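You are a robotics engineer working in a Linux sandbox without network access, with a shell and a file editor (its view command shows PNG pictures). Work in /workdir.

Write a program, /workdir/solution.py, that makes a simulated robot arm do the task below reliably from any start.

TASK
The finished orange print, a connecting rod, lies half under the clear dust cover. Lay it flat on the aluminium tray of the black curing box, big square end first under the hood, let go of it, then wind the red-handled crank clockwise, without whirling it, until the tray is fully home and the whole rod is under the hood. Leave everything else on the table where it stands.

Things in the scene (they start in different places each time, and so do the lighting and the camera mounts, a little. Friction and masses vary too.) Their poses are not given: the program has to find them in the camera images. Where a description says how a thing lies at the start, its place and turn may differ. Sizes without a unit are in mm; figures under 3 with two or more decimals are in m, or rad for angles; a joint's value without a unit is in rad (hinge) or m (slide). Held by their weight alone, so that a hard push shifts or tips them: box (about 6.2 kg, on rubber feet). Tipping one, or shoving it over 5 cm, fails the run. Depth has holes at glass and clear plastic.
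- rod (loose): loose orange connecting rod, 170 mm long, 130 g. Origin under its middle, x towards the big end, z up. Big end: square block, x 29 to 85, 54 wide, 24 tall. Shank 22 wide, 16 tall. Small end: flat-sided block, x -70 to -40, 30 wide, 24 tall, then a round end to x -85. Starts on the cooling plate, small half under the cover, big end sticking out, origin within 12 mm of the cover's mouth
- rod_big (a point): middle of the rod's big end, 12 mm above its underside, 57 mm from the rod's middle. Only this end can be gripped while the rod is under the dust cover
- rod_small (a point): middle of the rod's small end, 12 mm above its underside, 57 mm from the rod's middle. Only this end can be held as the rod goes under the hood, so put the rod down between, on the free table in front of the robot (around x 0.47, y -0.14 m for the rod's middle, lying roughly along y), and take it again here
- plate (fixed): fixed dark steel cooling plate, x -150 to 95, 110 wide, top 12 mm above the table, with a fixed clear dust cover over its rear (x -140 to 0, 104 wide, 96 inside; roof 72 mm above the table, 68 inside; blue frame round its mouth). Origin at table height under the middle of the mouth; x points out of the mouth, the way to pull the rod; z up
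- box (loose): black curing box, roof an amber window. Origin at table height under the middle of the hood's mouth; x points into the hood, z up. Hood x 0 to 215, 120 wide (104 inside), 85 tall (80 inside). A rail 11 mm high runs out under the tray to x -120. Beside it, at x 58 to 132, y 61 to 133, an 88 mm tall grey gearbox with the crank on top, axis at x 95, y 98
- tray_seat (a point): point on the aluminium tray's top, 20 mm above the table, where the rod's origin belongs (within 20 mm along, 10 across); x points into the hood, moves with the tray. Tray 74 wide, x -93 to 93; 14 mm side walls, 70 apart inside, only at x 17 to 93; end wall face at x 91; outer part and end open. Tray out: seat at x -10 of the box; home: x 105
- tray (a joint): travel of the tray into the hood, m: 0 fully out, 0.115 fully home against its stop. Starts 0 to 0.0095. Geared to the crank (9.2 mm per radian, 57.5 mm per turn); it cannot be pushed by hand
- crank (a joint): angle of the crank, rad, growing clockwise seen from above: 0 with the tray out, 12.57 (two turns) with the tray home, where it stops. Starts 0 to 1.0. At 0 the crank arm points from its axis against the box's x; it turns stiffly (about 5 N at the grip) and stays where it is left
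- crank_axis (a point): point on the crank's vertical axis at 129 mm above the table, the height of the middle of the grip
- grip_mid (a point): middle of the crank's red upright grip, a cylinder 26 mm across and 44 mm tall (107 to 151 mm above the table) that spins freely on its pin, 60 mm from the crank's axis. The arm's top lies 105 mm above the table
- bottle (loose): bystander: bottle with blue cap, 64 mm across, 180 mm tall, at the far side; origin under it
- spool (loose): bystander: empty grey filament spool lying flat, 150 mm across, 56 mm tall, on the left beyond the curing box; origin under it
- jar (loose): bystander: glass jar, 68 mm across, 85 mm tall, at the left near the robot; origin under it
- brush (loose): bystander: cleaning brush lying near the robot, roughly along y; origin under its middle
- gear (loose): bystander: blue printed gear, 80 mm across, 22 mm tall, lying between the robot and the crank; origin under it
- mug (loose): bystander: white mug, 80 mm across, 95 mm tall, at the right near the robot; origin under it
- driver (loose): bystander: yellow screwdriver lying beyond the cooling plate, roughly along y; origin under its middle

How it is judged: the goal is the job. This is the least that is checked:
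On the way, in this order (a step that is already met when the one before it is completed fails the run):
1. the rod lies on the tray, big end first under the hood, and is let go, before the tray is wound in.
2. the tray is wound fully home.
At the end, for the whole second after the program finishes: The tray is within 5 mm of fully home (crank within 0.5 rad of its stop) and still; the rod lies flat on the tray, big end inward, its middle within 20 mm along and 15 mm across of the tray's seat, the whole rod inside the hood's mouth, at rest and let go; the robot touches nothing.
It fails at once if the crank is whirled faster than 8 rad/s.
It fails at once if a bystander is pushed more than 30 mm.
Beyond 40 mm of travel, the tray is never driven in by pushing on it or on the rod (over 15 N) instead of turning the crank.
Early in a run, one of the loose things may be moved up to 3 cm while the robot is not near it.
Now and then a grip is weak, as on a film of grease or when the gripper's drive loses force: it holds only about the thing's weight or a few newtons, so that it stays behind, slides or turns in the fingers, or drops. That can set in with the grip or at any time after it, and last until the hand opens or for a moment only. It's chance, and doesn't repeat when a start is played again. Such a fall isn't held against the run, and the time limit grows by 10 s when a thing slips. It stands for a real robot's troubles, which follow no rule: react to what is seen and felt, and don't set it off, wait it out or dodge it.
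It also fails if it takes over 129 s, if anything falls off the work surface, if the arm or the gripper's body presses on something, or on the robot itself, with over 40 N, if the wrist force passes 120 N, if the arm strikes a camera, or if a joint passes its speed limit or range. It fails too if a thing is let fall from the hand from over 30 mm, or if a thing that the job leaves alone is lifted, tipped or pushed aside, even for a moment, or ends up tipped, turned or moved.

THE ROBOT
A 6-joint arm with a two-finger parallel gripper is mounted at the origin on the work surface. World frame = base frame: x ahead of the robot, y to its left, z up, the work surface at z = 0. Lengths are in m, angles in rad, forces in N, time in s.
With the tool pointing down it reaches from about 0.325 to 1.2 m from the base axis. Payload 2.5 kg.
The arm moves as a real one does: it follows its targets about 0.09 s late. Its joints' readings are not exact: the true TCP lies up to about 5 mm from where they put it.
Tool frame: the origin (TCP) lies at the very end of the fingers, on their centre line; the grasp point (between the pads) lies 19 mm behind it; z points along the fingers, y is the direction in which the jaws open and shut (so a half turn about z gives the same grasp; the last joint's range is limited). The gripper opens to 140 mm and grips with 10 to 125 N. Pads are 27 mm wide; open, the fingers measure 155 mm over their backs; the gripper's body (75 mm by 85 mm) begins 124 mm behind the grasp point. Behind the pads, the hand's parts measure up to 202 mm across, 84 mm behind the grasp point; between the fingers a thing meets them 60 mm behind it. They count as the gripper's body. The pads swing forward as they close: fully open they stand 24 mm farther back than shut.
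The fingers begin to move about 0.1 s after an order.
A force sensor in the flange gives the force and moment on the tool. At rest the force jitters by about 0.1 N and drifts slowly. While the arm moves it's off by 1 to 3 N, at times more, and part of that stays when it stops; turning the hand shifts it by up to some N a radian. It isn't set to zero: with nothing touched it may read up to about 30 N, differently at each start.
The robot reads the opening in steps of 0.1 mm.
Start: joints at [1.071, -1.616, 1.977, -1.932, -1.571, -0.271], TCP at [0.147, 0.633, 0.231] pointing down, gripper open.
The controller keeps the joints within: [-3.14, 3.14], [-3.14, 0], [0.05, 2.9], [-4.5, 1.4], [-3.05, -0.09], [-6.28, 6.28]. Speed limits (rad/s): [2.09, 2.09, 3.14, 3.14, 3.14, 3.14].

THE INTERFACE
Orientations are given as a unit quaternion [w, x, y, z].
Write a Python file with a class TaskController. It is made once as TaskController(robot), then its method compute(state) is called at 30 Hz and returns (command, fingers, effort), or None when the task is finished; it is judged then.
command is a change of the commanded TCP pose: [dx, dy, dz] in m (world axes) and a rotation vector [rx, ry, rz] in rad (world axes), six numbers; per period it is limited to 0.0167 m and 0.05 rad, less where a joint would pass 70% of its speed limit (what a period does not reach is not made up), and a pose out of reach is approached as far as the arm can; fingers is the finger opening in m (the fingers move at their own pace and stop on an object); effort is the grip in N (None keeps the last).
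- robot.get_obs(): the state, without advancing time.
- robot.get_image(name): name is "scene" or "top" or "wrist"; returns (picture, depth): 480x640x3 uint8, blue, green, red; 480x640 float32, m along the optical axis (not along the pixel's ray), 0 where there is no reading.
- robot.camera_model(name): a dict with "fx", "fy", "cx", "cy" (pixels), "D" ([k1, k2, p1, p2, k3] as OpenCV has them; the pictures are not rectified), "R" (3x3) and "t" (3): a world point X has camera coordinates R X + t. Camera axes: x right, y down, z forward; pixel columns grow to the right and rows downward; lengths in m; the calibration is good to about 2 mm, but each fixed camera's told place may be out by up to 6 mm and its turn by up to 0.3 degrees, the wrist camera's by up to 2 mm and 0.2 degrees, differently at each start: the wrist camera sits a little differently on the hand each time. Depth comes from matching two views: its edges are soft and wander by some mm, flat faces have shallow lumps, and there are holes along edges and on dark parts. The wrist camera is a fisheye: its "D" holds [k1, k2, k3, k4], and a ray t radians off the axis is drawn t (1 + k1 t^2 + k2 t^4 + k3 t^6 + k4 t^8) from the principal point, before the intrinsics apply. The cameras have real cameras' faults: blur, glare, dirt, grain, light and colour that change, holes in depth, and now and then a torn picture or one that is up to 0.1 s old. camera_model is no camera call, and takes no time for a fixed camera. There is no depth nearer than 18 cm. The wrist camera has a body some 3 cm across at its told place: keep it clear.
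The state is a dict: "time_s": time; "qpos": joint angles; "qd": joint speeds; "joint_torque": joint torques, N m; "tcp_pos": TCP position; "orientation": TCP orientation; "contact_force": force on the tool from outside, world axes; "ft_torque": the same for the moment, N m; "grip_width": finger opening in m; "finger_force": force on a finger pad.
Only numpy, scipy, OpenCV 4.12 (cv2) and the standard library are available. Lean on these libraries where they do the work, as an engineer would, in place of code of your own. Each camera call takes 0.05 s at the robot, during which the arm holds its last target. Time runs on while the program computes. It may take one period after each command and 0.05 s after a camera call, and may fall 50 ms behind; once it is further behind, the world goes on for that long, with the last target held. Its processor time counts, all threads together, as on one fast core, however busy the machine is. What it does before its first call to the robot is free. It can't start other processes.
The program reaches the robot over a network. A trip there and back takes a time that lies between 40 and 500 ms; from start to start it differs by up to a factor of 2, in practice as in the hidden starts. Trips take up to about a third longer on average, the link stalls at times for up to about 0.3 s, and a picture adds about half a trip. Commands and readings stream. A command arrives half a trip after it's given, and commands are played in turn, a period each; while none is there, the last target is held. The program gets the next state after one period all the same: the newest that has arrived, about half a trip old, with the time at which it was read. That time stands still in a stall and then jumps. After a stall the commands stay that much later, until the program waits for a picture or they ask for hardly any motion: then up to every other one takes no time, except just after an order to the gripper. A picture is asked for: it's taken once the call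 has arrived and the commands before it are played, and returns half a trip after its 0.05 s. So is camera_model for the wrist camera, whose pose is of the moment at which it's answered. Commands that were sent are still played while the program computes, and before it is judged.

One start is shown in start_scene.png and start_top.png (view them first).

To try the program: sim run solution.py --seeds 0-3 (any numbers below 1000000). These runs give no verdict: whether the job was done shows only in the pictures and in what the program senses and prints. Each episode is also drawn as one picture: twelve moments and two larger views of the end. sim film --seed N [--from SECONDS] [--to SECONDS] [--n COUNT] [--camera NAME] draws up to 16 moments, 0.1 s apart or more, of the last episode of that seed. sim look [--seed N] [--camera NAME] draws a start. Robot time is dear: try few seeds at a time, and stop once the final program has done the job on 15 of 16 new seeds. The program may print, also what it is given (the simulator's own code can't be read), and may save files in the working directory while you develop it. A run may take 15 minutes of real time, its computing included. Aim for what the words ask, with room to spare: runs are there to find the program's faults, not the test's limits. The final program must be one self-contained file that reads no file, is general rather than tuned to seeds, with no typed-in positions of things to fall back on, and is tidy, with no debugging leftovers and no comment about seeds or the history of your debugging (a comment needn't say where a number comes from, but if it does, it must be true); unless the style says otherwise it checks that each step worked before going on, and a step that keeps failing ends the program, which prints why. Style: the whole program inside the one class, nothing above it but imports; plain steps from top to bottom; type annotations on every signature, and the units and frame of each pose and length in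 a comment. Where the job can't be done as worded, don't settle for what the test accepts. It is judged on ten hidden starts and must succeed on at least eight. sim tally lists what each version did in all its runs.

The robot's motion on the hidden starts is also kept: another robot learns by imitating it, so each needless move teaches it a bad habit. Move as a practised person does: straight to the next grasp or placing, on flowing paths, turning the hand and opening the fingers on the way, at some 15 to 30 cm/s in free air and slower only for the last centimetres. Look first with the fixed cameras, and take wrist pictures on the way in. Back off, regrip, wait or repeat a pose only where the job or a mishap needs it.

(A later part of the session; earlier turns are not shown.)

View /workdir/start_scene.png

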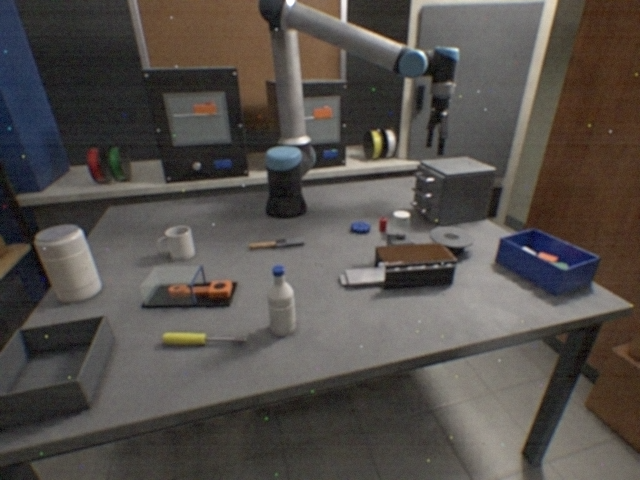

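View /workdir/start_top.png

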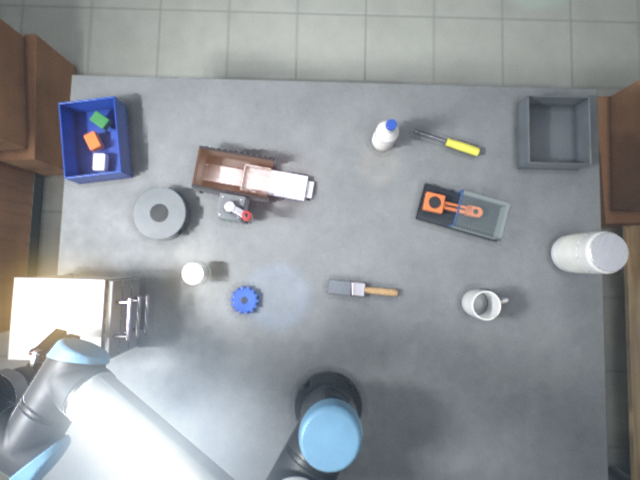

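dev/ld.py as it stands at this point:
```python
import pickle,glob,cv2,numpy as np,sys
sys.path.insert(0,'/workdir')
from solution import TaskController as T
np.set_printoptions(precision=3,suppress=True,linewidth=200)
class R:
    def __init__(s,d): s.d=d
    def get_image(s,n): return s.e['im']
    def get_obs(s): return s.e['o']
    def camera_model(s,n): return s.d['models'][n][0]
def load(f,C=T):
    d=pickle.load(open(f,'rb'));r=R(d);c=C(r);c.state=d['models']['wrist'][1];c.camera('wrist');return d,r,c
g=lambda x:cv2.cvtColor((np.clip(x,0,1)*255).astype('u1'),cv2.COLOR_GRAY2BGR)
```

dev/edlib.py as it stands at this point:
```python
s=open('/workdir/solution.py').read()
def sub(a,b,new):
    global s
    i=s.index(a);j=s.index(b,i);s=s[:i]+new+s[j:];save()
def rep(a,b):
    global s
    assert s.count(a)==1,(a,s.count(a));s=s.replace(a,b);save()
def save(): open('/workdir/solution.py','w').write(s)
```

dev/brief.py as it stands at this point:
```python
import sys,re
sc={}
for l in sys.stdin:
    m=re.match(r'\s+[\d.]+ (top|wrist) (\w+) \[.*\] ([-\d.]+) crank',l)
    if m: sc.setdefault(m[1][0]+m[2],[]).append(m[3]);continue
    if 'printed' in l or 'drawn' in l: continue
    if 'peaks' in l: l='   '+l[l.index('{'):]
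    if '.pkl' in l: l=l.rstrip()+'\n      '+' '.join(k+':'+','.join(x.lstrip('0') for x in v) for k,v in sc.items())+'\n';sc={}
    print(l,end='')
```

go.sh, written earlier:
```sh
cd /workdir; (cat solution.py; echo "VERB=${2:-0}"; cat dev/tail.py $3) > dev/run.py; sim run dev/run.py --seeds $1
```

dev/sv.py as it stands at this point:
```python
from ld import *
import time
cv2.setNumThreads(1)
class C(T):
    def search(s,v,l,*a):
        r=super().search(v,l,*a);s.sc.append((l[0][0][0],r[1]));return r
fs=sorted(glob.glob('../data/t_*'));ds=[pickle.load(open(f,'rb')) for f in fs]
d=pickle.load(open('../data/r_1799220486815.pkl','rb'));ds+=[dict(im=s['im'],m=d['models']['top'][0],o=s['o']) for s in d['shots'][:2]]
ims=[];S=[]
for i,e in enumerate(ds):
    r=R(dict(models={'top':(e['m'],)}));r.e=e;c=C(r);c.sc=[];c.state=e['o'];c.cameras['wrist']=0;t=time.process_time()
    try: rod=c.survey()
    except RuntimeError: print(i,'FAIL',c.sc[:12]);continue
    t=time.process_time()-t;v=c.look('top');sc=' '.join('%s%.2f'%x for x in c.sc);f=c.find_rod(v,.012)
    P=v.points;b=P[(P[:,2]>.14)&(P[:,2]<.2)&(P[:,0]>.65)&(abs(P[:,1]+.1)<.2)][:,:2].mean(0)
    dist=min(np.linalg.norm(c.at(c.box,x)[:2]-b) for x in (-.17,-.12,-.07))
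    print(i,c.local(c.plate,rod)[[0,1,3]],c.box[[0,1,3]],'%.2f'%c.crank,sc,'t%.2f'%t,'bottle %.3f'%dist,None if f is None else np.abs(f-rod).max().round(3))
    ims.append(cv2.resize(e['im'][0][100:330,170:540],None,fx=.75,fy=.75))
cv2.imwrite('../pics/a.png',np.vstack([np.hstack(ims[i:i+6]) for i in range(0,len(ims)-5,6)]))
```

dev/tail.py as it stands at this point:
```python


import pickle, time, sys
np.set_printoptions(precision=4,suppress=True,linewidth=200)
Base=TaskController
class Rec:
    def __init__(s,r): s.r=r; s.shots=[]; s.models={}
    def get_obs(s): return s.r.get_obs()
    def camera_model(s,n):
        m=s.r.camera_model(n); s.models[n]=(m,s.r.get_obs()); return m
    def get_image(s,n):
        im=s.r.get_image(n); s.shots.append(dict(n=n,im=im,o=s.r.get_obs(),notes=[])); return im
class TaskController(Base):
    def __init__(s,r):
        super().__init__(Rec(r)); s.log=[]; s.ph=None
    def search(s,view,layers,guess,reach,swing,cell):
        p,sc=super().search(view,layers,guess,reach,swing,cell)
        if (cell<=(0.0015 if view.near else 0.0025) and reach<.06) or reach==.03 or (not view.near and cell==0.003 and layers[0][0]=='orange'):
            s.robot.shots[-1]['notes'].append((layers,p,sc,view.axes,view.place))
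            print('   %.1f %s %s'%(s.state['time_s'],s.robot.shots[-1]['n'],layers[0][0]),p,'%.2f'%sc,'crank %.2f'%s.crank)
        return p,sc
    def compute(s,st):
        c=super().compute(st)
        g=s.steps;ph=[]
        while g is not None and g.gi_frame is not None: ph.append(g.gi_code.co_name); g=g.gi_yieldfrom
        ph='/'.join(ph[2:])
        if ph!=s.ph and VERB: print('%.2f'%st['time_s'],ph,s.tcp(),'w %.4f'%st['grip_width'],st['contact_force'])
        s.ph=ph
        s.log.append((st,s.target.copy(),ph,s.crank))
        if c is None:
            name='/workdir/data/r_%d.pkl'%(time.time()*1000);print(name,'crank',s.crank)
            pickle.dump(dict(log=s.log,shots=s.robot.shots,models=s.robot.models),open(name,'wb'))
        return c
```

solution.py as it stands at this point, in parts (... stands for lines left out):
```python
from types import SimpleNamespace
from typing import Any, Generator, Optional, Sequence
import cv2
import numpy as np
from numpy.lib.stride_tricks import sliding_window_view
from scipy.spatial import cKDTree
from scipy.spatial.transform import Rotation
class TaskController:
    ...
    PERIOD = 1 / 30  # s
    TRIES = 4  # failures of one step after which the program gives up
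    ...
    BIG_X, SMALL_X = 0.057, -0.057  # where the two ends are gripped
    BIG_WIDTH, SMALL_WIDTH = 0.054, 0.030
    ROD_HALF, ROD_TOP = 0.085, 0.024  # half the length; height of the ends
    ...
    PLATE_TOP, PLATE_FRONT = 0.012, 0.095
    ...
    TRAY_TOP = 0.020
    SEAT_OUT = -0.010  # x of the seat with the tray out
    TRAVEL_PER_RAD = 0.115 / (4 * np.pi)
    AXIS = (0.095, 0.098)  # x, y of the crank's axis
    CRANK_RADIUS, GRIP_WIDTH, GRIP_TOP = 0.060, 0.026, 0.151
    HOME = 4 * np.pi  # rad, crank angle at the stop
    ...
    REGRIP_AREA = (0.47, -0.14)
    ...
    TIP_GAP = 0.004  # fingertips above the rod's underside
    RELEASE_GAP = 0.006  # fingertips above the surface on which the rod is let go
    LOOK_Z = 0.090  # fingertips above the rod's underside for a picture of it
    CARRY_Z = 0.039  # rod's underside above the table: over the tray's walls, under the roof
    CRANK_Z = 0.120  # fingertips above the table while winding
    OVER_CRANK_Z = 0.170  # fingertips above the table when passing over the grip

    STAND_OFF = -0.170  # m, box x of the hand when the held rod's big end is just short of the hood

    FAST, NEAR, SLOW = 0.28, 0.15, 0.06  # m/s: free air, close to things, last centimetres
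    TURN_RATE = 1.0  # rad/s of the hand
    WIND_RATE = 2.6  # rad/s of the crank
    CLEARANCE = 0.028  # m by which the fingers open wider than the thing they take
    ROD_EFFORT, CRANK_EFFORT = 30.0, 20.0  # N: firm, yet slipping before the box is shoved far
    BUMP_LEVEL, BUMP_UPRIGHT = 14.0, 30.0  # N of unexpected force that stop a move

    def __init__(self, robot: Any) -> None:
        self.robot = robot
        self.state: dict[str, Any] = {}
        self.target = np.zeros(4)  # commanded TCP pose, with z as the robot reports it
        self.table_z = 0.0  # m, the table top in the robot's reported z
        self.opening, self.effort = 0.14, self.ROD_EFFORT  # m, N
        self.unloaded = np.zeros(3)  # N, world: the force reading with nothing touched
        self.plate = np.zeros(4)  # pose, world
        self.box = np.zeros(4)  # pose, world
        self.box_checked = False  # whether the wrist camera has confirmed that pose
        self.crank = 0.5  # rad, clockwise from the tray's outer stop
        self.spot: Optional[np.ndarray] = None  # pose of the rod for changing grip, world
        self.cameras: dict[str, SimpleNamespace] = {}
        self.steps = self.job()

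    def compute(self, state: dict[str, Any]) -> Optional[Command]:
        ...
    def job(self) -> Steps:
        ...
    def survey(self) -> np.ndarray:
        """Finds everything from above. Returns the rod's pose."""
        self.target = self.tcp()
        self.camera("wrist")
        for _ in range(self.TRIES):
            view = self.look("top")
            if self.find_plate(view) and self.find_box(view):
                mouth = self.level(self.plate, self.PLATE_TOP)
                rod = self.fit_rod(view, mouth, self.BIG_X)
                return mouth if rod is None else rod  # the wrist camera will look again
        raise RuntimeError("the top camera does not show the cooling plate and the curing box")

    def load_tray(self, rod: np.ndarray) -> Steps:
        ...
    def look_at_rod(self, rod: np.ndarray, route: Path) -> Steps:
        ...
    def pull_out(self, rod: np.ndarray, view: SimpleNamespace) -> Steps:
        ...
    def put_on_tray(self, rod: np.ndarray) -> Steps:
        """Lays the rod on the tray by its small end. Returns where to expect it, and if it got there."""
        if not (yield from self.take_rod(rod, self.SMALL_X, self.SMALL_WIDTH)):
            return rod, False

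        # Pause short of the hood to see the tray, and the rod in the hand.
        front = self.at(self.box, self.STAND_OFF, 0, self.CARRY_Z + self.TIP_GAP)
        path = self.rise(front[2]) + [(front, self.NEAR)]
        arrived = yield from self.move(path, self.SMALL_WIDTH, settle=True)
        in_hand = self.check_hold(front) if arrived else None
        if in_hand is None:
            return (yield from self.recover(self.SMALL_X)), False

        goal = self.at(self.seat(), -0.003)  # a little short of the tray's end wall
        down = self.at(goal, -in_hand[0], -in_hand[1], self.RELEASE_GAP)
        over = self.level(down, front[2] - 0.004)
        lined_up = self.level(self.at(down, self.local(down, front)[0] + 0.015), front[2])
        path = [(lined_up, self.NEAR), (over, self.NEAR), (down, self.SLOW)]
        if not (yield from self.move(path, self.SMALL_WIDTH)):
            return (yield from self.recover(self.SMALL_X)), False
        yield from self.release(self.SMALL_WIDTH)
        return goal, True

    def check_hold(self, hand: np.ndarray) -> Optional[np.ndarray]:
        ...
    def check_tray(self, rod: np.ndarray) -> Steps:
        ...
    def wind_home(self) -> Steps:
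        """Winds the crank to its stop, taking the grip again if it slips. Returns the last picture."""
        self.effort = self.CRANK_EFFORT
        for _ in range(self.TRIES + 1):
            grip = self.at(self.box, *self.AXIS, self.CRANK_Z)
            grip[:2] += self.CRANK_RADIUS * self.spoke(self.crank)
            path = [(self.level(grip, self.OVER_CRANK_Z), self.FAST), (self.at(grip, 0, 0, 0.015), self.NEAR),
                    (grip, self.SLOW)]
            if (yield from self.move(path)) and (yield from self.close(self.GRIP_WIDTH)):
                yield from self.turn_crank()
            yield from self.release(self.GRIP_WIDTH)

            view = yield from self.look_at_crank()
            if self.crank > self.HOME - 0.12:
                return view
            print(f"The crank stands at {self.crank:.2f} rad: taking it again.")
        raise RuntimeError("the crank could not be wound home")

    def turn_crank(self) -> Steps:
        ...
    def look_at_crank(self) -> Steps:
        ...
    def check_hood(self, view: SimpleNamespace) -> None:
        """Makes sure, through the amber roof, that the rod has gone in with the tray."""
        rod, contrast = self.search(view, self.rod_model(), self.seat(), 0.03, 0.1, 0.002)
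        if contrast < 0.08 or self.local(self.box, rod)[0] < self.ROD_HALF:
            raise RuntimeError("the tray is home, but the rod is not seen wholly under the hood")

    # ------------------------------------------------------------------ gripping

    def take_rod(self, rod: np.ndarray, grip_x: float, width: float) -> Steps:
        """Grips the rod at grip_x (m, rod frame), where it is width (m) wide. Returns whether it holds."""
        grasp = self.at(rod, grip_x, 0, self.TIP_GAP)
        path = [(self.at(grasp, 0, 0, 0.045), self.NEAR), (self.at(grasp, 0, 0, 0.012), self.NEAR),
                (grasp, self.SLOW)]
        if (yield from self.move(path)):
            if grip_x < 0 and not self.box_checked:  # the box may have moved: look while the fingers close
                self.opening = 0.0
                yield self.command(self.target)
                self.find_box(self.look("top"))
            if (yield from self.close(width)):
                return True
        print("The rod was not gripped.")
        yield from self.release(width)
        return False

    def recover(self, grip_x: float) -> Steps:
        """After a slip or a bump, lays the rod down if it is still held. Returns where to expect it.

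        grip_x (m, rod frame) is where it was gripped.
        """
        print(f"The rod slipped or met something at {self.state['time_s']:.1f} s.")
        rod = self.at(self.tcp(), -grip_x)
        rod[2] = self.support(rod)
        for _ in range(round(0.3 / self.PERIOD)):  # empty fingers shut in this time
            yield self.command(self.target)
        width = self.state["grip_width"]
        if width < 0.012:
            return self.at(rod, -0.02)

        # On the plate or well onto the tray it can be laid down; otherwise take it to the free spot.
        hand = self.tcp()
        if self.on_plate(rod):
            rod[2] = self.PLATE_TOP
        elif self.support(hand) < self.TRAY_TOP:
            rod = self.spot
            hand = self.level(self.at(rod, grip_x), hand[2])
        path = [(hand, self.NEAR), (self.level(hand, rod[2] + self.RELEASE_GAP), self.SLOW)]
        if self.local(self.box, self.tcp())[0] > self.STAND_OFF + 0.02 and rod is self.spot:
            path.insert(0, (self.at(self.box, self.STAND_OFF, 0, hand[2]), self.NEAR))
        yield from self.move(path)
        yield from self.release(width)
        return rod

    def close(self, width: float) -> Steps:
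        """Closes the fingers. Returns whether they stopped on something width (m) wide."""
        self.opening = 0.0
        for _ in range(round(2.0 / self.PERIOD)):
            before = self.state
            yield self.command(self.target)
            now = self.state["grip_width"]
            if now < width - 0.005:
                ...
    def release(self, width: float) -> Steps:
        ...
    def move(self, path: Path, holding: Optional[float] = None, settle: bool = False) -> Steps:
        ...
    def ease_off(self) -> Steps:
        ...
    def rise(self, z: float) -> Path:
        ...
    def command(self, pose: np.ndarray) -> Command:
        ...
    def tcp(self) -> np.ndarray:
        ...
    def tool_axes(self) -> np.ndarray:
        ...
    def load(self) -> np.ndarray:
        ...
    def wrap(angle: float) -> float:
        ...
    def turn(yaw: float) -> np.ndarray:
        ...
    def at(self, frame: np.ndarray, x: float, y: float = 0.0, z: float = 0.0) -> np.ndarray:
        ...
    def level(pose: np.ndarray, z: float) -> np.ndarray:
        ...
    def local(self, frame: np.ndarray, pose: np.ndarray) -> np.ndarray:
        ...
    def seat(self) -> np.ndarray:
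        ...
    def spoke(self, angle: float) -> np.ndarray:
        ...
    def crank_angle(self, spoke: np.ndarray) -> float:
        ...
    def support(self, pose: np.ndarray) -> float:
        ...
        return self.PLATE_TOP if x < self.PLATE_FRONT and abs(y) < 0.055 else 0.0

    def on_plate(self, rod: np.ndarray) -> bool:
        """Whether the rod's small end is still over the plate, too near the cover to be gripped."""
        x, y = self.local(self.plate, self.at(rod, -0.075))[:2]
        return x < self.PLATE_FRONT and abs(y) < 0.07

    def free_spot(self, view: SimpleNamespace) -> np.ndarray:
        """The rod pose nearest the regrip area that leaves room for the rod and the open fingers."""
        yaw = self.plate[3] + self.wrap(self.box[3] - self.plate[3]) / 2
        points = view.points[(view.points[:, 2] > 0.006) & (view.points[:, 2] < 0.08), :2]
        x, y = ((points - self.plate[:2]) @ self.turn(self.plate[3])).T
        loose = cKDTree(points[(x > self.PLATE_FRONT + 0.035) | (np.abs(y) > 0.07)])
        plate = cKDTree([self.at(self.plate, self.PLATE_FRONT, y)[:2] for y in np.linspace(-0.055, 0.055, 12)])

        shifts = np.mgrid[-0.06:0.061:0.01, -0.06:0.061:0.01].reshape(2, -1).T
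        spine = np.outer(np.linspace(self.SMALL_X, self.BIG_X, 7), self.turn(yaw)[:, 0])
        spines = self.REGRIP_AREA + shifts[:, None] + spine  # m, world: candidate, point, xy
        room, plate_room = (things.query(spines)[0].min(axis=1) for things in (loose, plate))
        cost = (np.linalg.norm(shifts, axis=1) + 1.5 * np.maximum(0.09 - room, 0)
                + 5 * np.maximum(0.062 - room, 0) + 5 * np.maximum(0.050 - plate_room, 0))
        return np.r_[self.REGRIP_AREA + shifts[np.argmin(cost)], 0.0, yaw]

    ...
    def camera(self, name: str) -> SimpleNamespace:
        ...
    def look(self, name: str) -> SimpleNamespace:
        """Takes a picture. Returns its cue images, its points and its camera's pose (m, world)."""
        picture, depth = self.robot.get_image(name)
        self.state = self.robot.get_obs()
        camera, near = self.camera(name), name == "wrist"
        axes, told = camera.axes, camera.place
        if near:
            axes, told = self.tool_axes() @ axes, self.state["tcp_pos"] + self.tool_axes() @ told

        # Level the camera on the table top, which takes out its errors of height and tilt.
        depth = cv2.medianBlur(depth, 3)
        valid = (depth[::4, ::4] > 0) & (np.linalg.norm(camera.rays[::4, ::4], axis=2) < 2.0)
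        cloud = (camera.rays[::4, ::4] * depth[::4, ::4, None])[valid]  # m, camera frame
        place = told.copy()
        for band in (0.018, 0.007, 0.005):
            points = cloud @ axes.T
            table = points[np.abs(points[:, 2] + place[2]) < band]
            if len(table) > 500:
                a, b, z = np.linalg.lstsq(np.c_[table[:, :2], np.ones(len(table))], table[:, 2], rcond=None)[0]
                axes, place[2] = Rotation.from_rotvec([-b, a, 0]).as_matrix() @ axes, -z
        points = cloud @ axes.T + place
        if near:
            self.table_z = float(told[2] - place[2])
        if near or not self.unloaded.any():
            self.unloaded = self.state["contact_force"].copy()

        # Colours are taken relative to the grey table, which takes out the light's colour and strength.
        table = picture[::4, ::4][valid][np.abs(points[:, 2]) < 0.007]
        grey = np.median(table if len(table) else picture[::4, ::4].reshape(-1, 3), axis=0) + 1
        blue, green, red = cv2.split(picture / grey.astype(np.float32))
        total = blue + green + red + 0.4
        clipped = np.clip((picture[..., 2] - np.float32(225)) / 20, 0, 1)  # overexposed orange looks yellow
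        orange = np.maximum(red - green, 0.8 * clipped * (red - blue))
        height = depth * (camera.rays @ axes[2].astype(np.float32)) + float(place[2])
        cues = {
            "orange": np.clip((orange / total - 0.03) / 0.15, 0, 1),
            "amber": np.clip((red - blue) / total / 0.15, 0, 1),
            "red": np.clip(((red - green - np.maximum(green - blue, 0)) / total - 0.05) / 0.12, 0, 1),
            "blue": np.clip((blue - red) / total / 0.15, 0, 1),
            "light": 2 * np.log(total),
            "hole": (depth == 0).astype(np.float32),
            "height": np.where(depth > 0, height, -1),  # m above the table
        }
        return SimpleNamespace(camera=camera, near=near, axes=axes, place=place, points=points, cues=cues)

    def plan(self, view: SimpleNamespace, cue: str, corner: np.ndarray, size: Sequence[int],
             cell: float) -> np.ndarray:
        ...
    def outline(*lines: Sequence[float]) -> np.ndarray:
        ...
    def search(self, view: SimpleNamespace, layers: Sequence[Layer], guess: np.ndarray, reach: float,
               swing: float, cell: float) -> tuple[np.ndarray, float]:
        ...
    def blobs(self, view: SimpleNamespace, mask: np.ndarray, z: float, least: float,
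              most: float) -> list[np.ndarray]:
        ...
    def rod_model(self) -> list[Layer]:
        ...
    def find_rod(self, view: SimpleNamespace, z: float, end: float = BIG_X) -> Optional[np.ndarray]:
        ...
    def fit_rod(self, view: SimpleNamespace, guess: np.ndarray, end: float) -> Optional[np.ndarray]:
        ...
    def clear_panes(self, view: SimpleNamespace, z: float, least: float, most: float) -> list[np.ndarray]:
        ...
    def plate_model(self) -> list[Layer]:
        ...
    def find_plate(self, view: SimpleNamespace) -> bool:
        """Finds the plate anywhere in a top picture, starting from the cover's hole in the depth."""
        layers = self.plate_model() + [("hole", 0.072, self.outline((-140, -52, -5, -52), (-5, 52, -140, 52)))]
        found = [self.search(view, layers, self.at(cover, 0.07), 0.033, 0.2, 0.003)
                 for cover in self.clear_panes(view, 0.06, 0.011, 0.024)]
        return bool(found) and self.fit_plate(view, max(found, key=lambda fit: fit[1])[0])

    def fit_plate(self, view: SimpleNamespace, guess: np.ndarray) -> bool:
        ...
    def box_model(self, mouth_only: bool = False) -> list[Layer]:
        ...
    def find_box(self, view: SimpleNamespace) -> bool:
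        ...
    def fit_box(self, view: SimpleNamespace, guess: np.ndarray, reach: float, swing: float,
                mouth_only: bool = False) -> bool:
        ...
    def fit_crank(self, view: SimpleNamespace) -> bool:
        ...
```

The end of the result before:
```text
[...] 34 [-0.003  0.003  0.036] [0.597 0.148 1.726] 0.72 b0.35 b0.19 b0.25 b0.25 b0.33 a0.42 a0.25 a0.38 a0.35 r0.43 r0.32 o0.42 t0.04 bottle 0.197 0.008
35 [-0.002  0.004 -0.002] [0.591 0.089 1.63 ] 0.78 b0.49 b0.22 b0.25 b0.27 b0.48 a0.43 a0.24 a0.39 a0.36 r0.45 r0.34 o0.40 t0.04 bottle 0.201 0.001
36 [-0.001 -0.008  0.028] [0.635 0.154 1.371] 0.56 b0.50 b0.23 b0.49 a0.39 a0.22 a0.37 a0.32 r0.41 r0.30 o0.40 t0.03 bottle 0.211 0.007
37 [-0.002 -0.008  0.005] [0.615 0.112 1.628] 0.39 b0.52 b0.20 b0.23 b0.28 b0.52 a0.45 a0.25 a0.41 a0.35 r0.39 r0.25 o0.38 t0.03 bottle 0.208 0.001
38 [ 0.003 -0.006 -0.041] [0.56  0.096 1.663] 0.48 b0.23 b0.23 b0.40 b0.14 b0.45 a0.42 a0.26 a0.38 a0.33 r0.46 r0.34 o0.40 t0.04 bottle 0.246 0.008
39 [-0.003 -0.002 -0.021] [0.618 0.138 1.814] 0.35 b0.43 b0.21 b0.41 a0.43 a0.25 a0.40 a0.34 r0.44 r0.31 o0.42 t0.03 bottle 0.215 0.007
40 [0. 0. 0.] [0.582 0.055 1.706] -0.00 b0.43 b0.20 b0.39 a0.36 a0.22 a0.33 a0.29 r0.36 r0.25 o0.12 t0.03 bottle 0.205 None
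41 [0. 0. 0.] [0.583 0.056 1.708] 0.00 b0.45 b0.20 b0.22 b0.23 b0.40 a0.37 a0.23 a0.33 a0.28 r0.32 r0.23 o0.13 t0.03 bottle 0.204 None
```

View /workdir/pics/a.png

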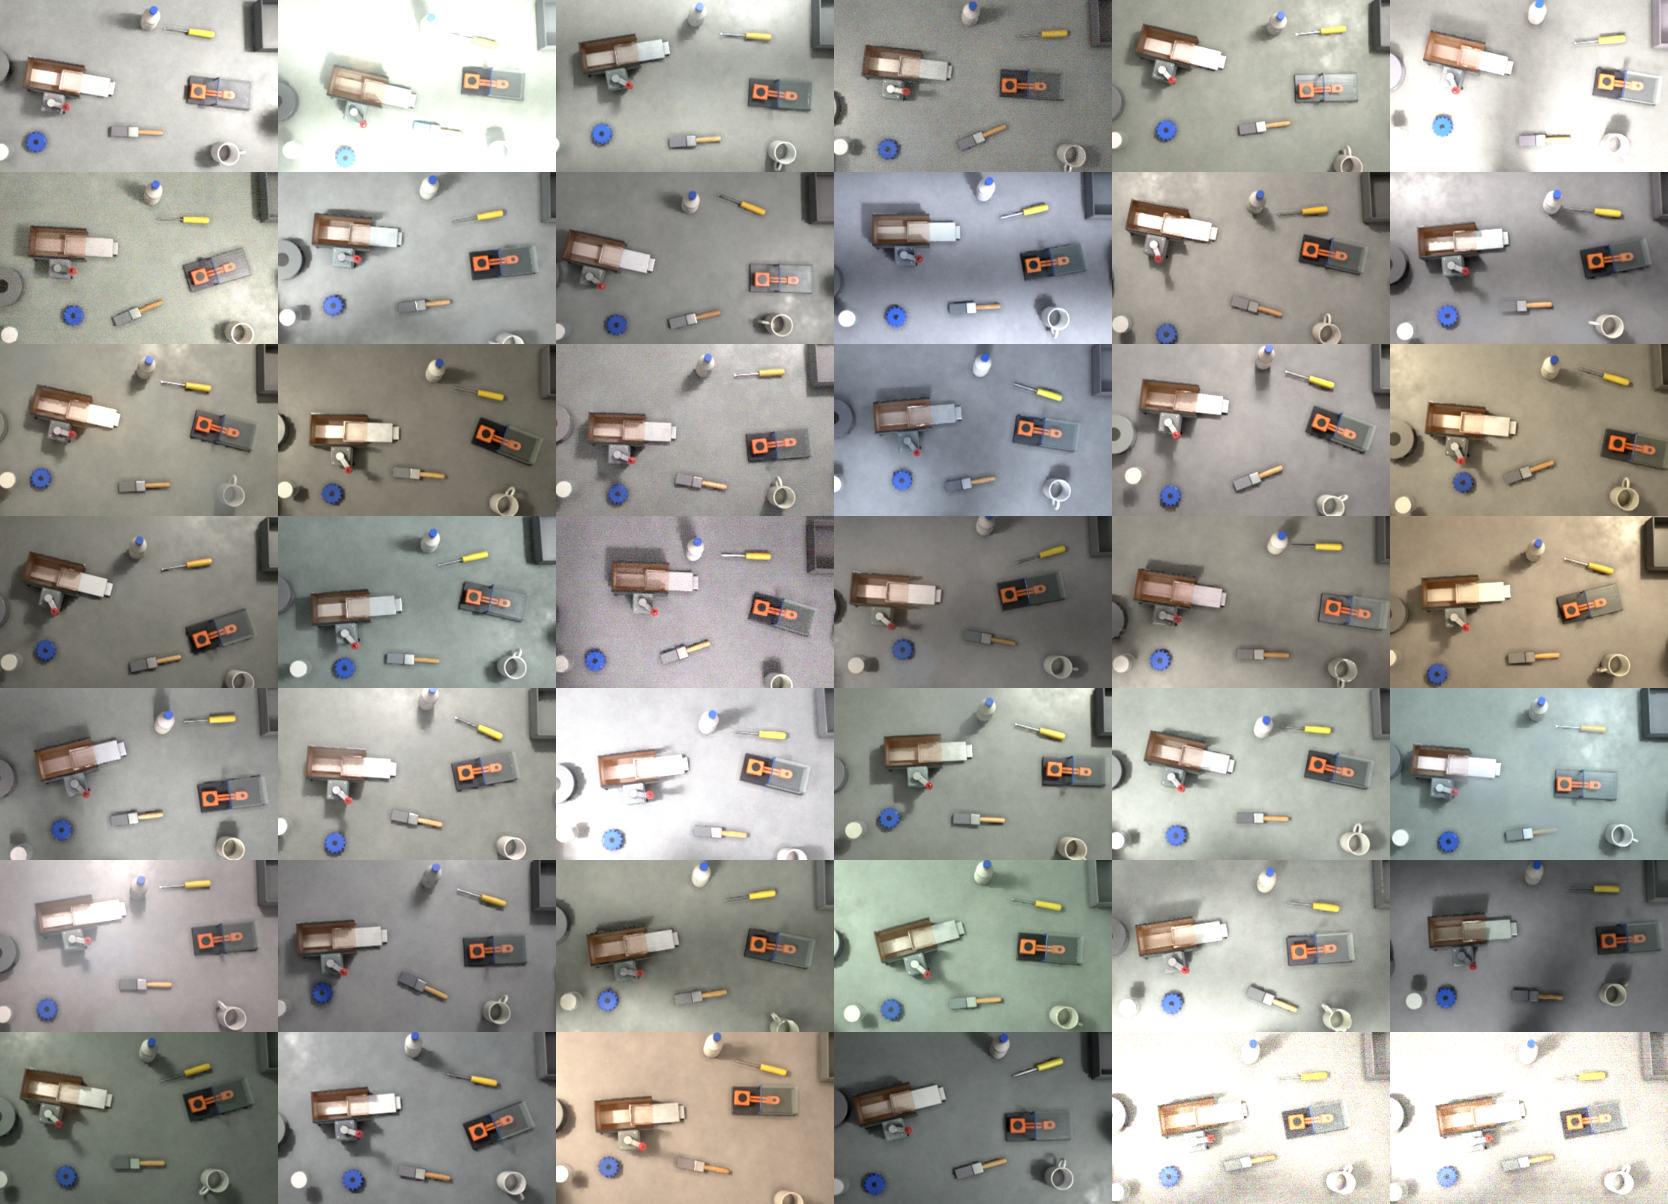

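```bash
cd /workdir/dev; python3 - <<'E'
from ld import *
fs=sorted(glob.glob('../data/t_*'));ds=[pickle.load(open(f,'rb')) for f in fs]
d=pickle.load(open('../data/r_1799220486815.pkl','rb'));ds+=[dict(im=s['im'],m=d['models']['top'][0],o=s['o']) for s in d['shots'][:2]]
rows=[]
for i in (1,5,40,30,20,2,24):
    e=ds[i];r=R(dict(models={'top':(e['m'],)}));r.e=e;c=T(r);c.state=e['o'];c.cameras['wrist']=0;rod=c.survey();v=c.look('top')
    h=v.cues['height'];m=cv2.morphologyEx(((h>.1)&(h<.21)).astype('u1'),cv2.MORPH_OPEN,np.ones((5,5),'u1'))
    print(i,[c.local(c.box,b)[:2] for b in c.blobs(v,m,.14,.001,.01)])
    if i in (1,5,40):
        X=v.axes.T@(c.at(rod,.04,0,.024)[:3]-v.place);u=(v.camera.matrix@X/X[2]).astype(int)
        cr=lambda x:cv2.resize(x[u[1]-30:u[1]+30,u[0]-30:u[0]+70],None,fx=5,fy=5,interpolation=0)
        print(e['im'][0][u[1]-12:u[1]+13:2,u[0]].tolist(),np.median(e['im'][0][150:350,200:500],(0,1)))
        rows.append(np.hstack([cr(e['im'][0]),cr(g(v.cues['orange'])),cr(g(v.cues['amber']))]))
cv2.imwrite('../pics/a.png',np.vstack(rows))
E
```

View /workdir/pics/a.png

```text
1 [array([-0.102, -0.282])]
[[123, 122, 117], [106, 115, 137], [150, 213, 255], [156, 225, 255], [151, 207, 255], [131, 161, 222], [125, 149, 202], [139, 180, 255], [149, 215, 255], [150, 217, 255], [167, 231, 255], [134, 158, 222], [123, 123, 121]] [255. 255. 255.]
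5 [array([-0.162, -0.216])]
[[68, 63, 79], [127, 196, 255], [154, 253, 255], [136, 196, 255], [108, 118, 177], [117, 121, 146], [115, 126, 174], [123, 161, 255], [156, 249, 255], [160, 253, 255], [174, 253, 255], [120, 127, 165], [118, 117, 118]] [240. 246. 252.]
40 [array([0.083, 0.102]), array([-0.162, -0.199])]
[[73, 120, 115], [142, 203, 255], [163, 255, 255], [134, 153, 255], [127, 135, 140], [125, 128, 126], [120, 154, 134], [115, 131, 139], [141, 165, 241], [175, 255, 255], [137, 196, 255], [99, 104, 130], [142, 141, 121]] [236. 249. 255.]
30 [array([0.076, 0.107]), array([-0.171, -0.052])]
20 [array([-0.092, -0.112])]
2 [array([-0.239, -0.09 ])]
24 [array([0.08 , 0.122]), array([-0.274, -0.046])]
```

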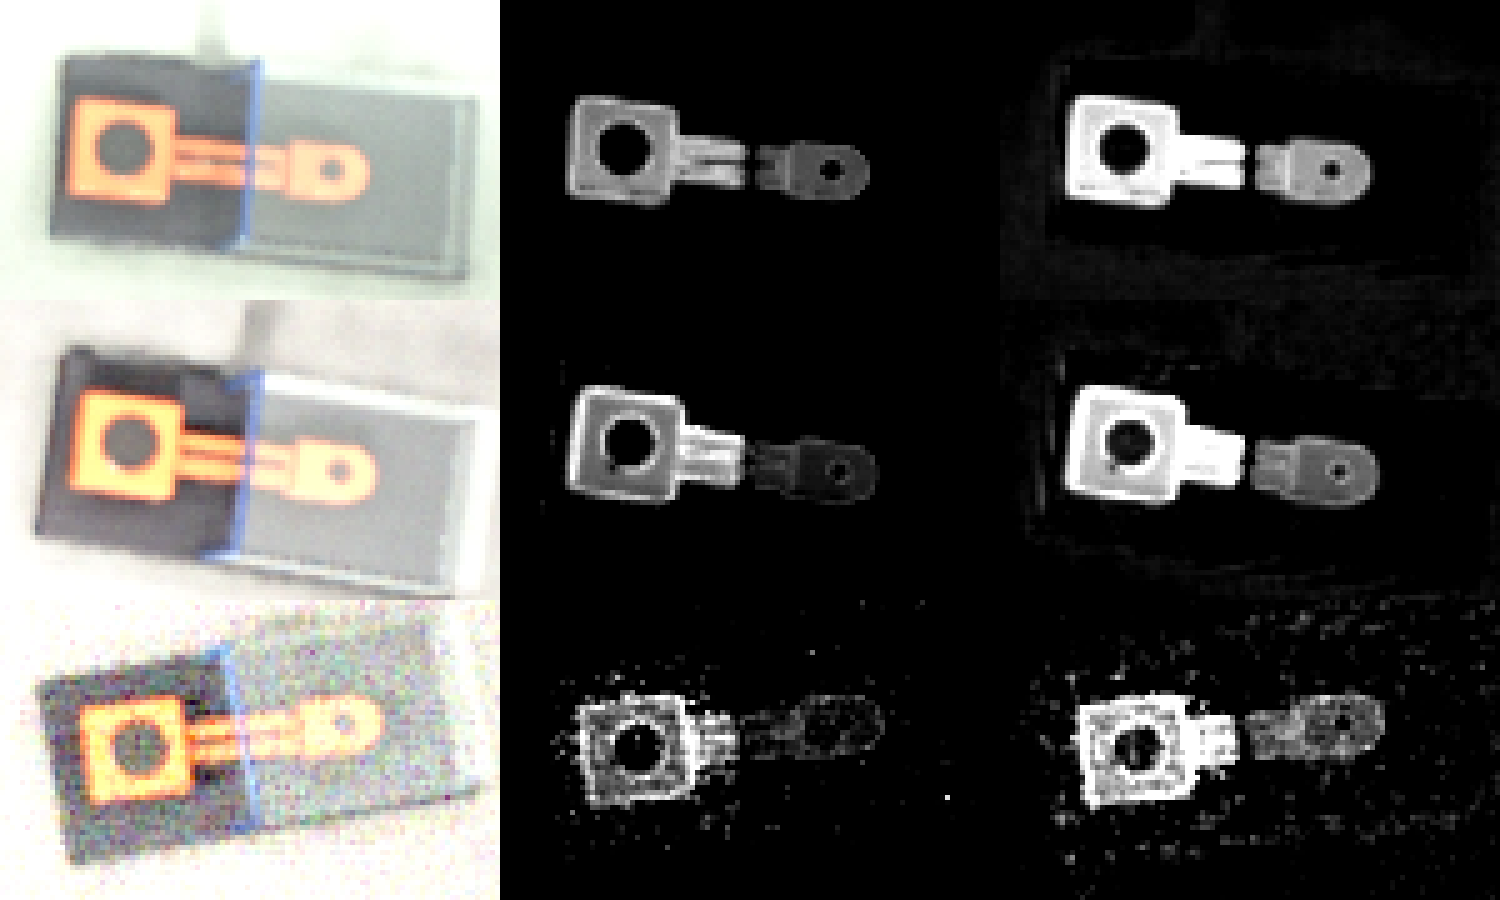

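```bash
cd /workdir/dev; python3 - <<'E'
from edlib import *
rep("0.8 * clipped","1.3 * clipped")
rep('''    STAND_OFF = -0.170  # m, box x of the hand when the held rod's big end is just short of the hood

''','')
rep('''        self.crank = 0.5''','''        self.skew = 0.0  # rad by which the rod is brought in askew, to keep the hand off tall things
        self.crank = 0.5''')
rep('''            if self.find_plate(view) and self.find_box(view):
''','''            if self.find_box(view) and self.find_plate(view):
                self.choose_skew(view)
''')
rep('''        front = self.at(self.box, self.STAND_OFF, 0, self.CARRY_Z + self.TIP_GAP)
''','''        front = self.stand_off(self.skew)
''')
rep('''        over = self.level(down, front[2] - 0.004)
        lined_up = self.level(self.at(down, self.local(down, front)[0] + 0.015), front[2])
''','''        over = self.level(down, front[2] - 0.002)
        lined_up = 0.85 * self.stand_off(self.skew) + 0.15 * over
''')
rep('''        yield from self.release(self.SMALL_WIDTH)
        return goal''','''        yield from self.release(self.SMALL_WIDTH, self.CLEARANCE / 2)
        return goal''')
rep('''        self.effort = self.CRANK_EFFORT
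''','''        self.opening, self.effort = self.GRIP_WIDTH + self.CLEARANCE, self.CRANK_EFFORT
''')
rep('''width: float) -> Steps:
        """Opens the fingers clear of a thing width (m) wide."""
        self.opening = width + self.CLEARANCE''','''width: float, clearance: float = CLEARANCE) -> Steps:
        """Opens the fingers by clearance (m) more than a thing's width (m)."""
        self.opening = width + clearance''')
rep('''                self.find_box(self.look("top"))
''','''                view = self.look("top")
                self.find_box(view)
                self.choose_skew(view)
''')
rep('''        if self.local(self.box, self.tcp())[0] > self.STAND_OFF + 0.02 and rod is self.spot:
            path.insert(0, (self.at(self.box, self.STAND_OFF, 0, hand[2]), self.NEAR))
''','''        if rod is self.spot and under_hood:
            path.insert(0, (self.stand_off(self.skew), self.NEAR))
''')
rep('''        hand = self.tcp()
        if self.on_plate''','''        hand = self.tcp()
        under_hood = self.local(self.box, self.at(rod, self.ROD_HALF))[0] > -0.01
        if self.on_plate''')
rep('''    def free_spot(''','''    def stand_off(self, skew: float) -> np.ndarray:
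        """The TCP pose that holds the rod's big end just short of the hood, turned by skew (rad)."""
        big_end = self.at(self.box, -0.056, 0, self.CARRY_Z + self.TIP_GAP) - [0, 0, 0, skew]
        return self.at(big_end, self.SMALL_X - self.BIG_X)

    def choose_skew(self, view: SimpleNamespace) -> None:
        """Sets the least skew at which the hand passes the tall things, such as the bottle, in a top picture."""
        height = view.cues["height"]
        tall = cv2.morphologyEx(((height > 0.10) & (height < 0.21)).astype(np.uint8), cv2.MORPH_OPEN,
                                np.ones((5, 5), np.uint8))
        things = [thing for thing in self.blobs(view, tall, 0.14, 0.001, 0.01)
                  if np.linalg.norm((thing - self.target)[:2]) > 0.1]  # not the hand itself
        goal = self.at(self.seat(), self.SMALL_X)
        half_hand, radius = np.array([0.038, 0.062]), 0.032  # m: along tool x and y; of a thing
        skews, costs = np.linspace(0, 0.7, 8), []
        for skew in skews:
            gaps = [np.linalg.norm(np.maximum(np.abs(self.local(hand, thing)[:2]) - half_hand, 0)) - radius
                    for hand in np.linspace(self.stand_off(skew), goal, 5) for thing in things]
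            costs.append(0.005 * skew + sum(max(0.02 - gap, 0) for gap in gaps))
        self.skew = float(skews[np.argmin(costs)])

    def free_spot(''')
rep('''                 for cover in self.clear_panes(view, 0.06, 0.011, 0.024)]''','''                 for cover in self.clear_panes(view, 0.06, 0.011, 0.024)
                 if np.linalg.norm((cover - self.at(self.box, 0.105))[:2]) > 0.1]  # not the box's roof''')
E
sed -i "s/'bottle %.3f'%dist/'bottle %.3f skew %.1f'%(dist,c.skew)/" sv.py; python3 sv.py | awk '{print $1, $(NF-7), $(NF-6), $(NF-5),$(NF-3),$(NF-1),$NF}' | column -c 200; ls ../data/t_* | sed -n '21p;31p'
```

```text
../data/t_1799220668063_20952.pkl
../data/t_1799220674565_21428.pkl
bash: column: command not found
```

```bash
cd /workdir/dev; python3 sv.py | awk '{printf "%s:%s,%s,%s  ", $1, $(NF-6), $(NF-3),$(NF-1)}'; echo; cd ..; sed -i "s/print(name,'crank',s.crank)/print(name,'crank %.2f skew %.1f'%(s.crank,s.skew),'spot',s.spot,'minff %.0f'%min([l[0]['finger_force'] for l in s.log if l[2] in ('pull_out\/move','put_on_tray\/move','turn_crank')]+[99]))/" dev/tail.py; sh dev/go.sh 9,30-32,39-42 | tee dev/last.txt | python3 dev/brief.py
```

```text
0:o0.43,0.280,0.0  1:o0.44,0.288,0.0  2:o0.43,0.122,0.2  3:o0.39,0.221,0.0  4:o0.47,0.211,0.0  5:o0.27,0.222,0.0  6:o0.47,0.223,0.0  7:o0.41,0.194,0.0  8:o0.48,0.263,0.0  9:o0.39,0.156,0.0  10:o0.36,0.153,0.0  11:o0.35,0.165,0.0  12:o0.38,0.211,0.0  13:o0.33,0.246,0.0  14:o0.41,0.260,0.0  15:o0.43,0.171,0.0  16:o0.39,0.209,0.0  17:o0.38,0.243,0.0  18:o0.37,0.172,0.0  19:o0.43,0.235,0.0  20:o0.37,0.118,0.1  21:o0.42,0.292,0.0  22:o0.42,0.254,0.0  23:o0.45,0.154,0.0  24:o0.43,0.123,0.0  25:o0.46,0.282,0.0  26:o0.40,0.146,0.0  27:o0.40,0.145,0.0  28:o0.41,0.163,0.0  29:o0.49,0.246,0.0  30:o0.42,0.058,0.7  31:o0.39,0.243,0.0  32:o0.38,0.224,0.0  33:o0.41,0.191,0.0  34:o0.47,0.197,0.0  35:o0.40,0.201,0.0  36:o0.40,0.211,0.0  37:o0.38,0.208,0.0  38:o0.43,0.246,0.0  39:o0.42,0.215,0.0  40:o0.23,0.205,0.0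  41:o0.24,0.204,0.0  
seed 9: ran (28.83 s)
   {'wrist_N': 21.76, 'joint_speed': 0.36}
    Done: the tray is home with the rod under the hood.
    /workdir/data/r_1799220817849.pkl crank 12.55 skew 0.0 spot [ 0.5    -0.1     0.      1.7105] minff 21
      tamber:.29,.29 tred:.25,.22 tblue:.39 torange:.23 worange:.35,.44,.39,.37,.39 wblue:.39 wamber:.30,.29,.38,.40 wred:.48,.55
seed 30: ran (30.04 s, 0.07 s of it while the program computed)
   {'wrist_N': 21.9, 'joint_speed': 0.35}
    Done: the tray is home with the rod under the hood.
    /workdir/data/r_1799220816976.pkl crank 12.55 skew 0.0 spot [ 0.47   -0.14    0.      1.4745] minff 21
      tamber:.36,.34 tred:.33,.30 tblue:.33 torange:.43 worange:.34,.45,.47,.40,.37 wblue:.35 wamber:.40,.35,.41,.40 wred:.45,.53
seed 31: ran (29.17 s, 0.06 s of it while the program computed)
   {'wrist_N': 22.29, 'joint_speed': 0.37}
    Done: the tray is home with the rod under the hood.
    /workdir/data/r_1799220816359.pkl crank 12.56 skew 0.0 spot [ 0.51  -0.15   0.     1.425] minff 21
      tamber:.32,.32 tred:.35,.36 tblue:.44 torange:.36 worange:.32,.40,.46,.25,.27 wblue:.35 wamber:.40,.36,.36,.34 wred:.47,.50
seed 32: ran (29.09 s, 0.11 s of it while the program computed)
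   {'wrist_N': 23.22, 'joint_speed': 0.34}
    Done: the tray is home with the rod under the hood.
    /workdir/data/r_1799220816391.pkl crank 12.55 skew 0.0 spot [ 0.51   -0.08    0.      1.6103] minff 21
      tamber:.33,.31 tred:.37,.36 tblue:.50 torange:.41 worange:.31,.45,.44,.40,.37 wblue:.44 wamber:.43,.39,.39,.37 wred:.45,.53
seed 39: ran (28.72 s)
   {'wrist_N': 32.37, 'joint_speed': 0.37}
    Done: the tray is home with the rod under the hood.
    /workdir/data/r_1799220842274.pkl crank 12.56 skew 0.0 spot [ 0.45   -0.08    0.      1.4906] minff 12
      tamber:.29,.30 tred:.36,.27 tblue:.26 torange:.49 worange:.39,.49,.50,.38,.38 wblue:.47 wamber:.45,.40,.43,.41 wred:.47,.56
seed 40: ran (30.1 s)
   {'wrist_N': 19.82, 'joint_speed': 0.35}
    Done: the tray is home with the rod under the hood.
    /workdir/data/r_1799220841908.pkl crank 12.55 skew 0.0 spot [ 0.5    -0.14    0.      1.3504] minff 22
      tamber:.35,.35 tred:.32,.33 tblue:.51 torange:.41 worange:.38,.49,.51,.35,.33 wblue:.40 wamber:.41,.38,.43,.40 wred:.47,.52
seed 41: ran (31.2 s)
   {'wrist_N': 21.89, 'joint_speed': 0.37}
    Done: the tray is home with the rod under the hood.
    /workdir/data/r_1799220842030.pkl crank 12.54 skew 0.7 spot [ 0.51   -0.14    0.      1.6986] minff 21
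      tamber:.26,.26 tred:.28,.29 tblue:.38 torange:.42 worange:.34,.47,.46,.37,.38 wblue:.44 wamber:.42,.37,.40,.40 wred:.48,.54
seed 42: ran (30.92 s, 0.06 s of it while the program computed)
   {'wrist_N': 25.31, 'joint_speed': 0.38}
    Done: the tray is home with the rod under the hood.
    /workdir/data/r_1799220843571.pkl crank 12.54 skew 0.0 spot [ 0.52   -0.16    0.      1.6532] minff 22
      tamber:.35,.35 tred:.31,.33 tblue:.45 torange:.39 worange:.31,.41,.41,.35,.37 wblue:.36 wamber:.36,.33,.38,.35 wred:.43,.53
8 run
```

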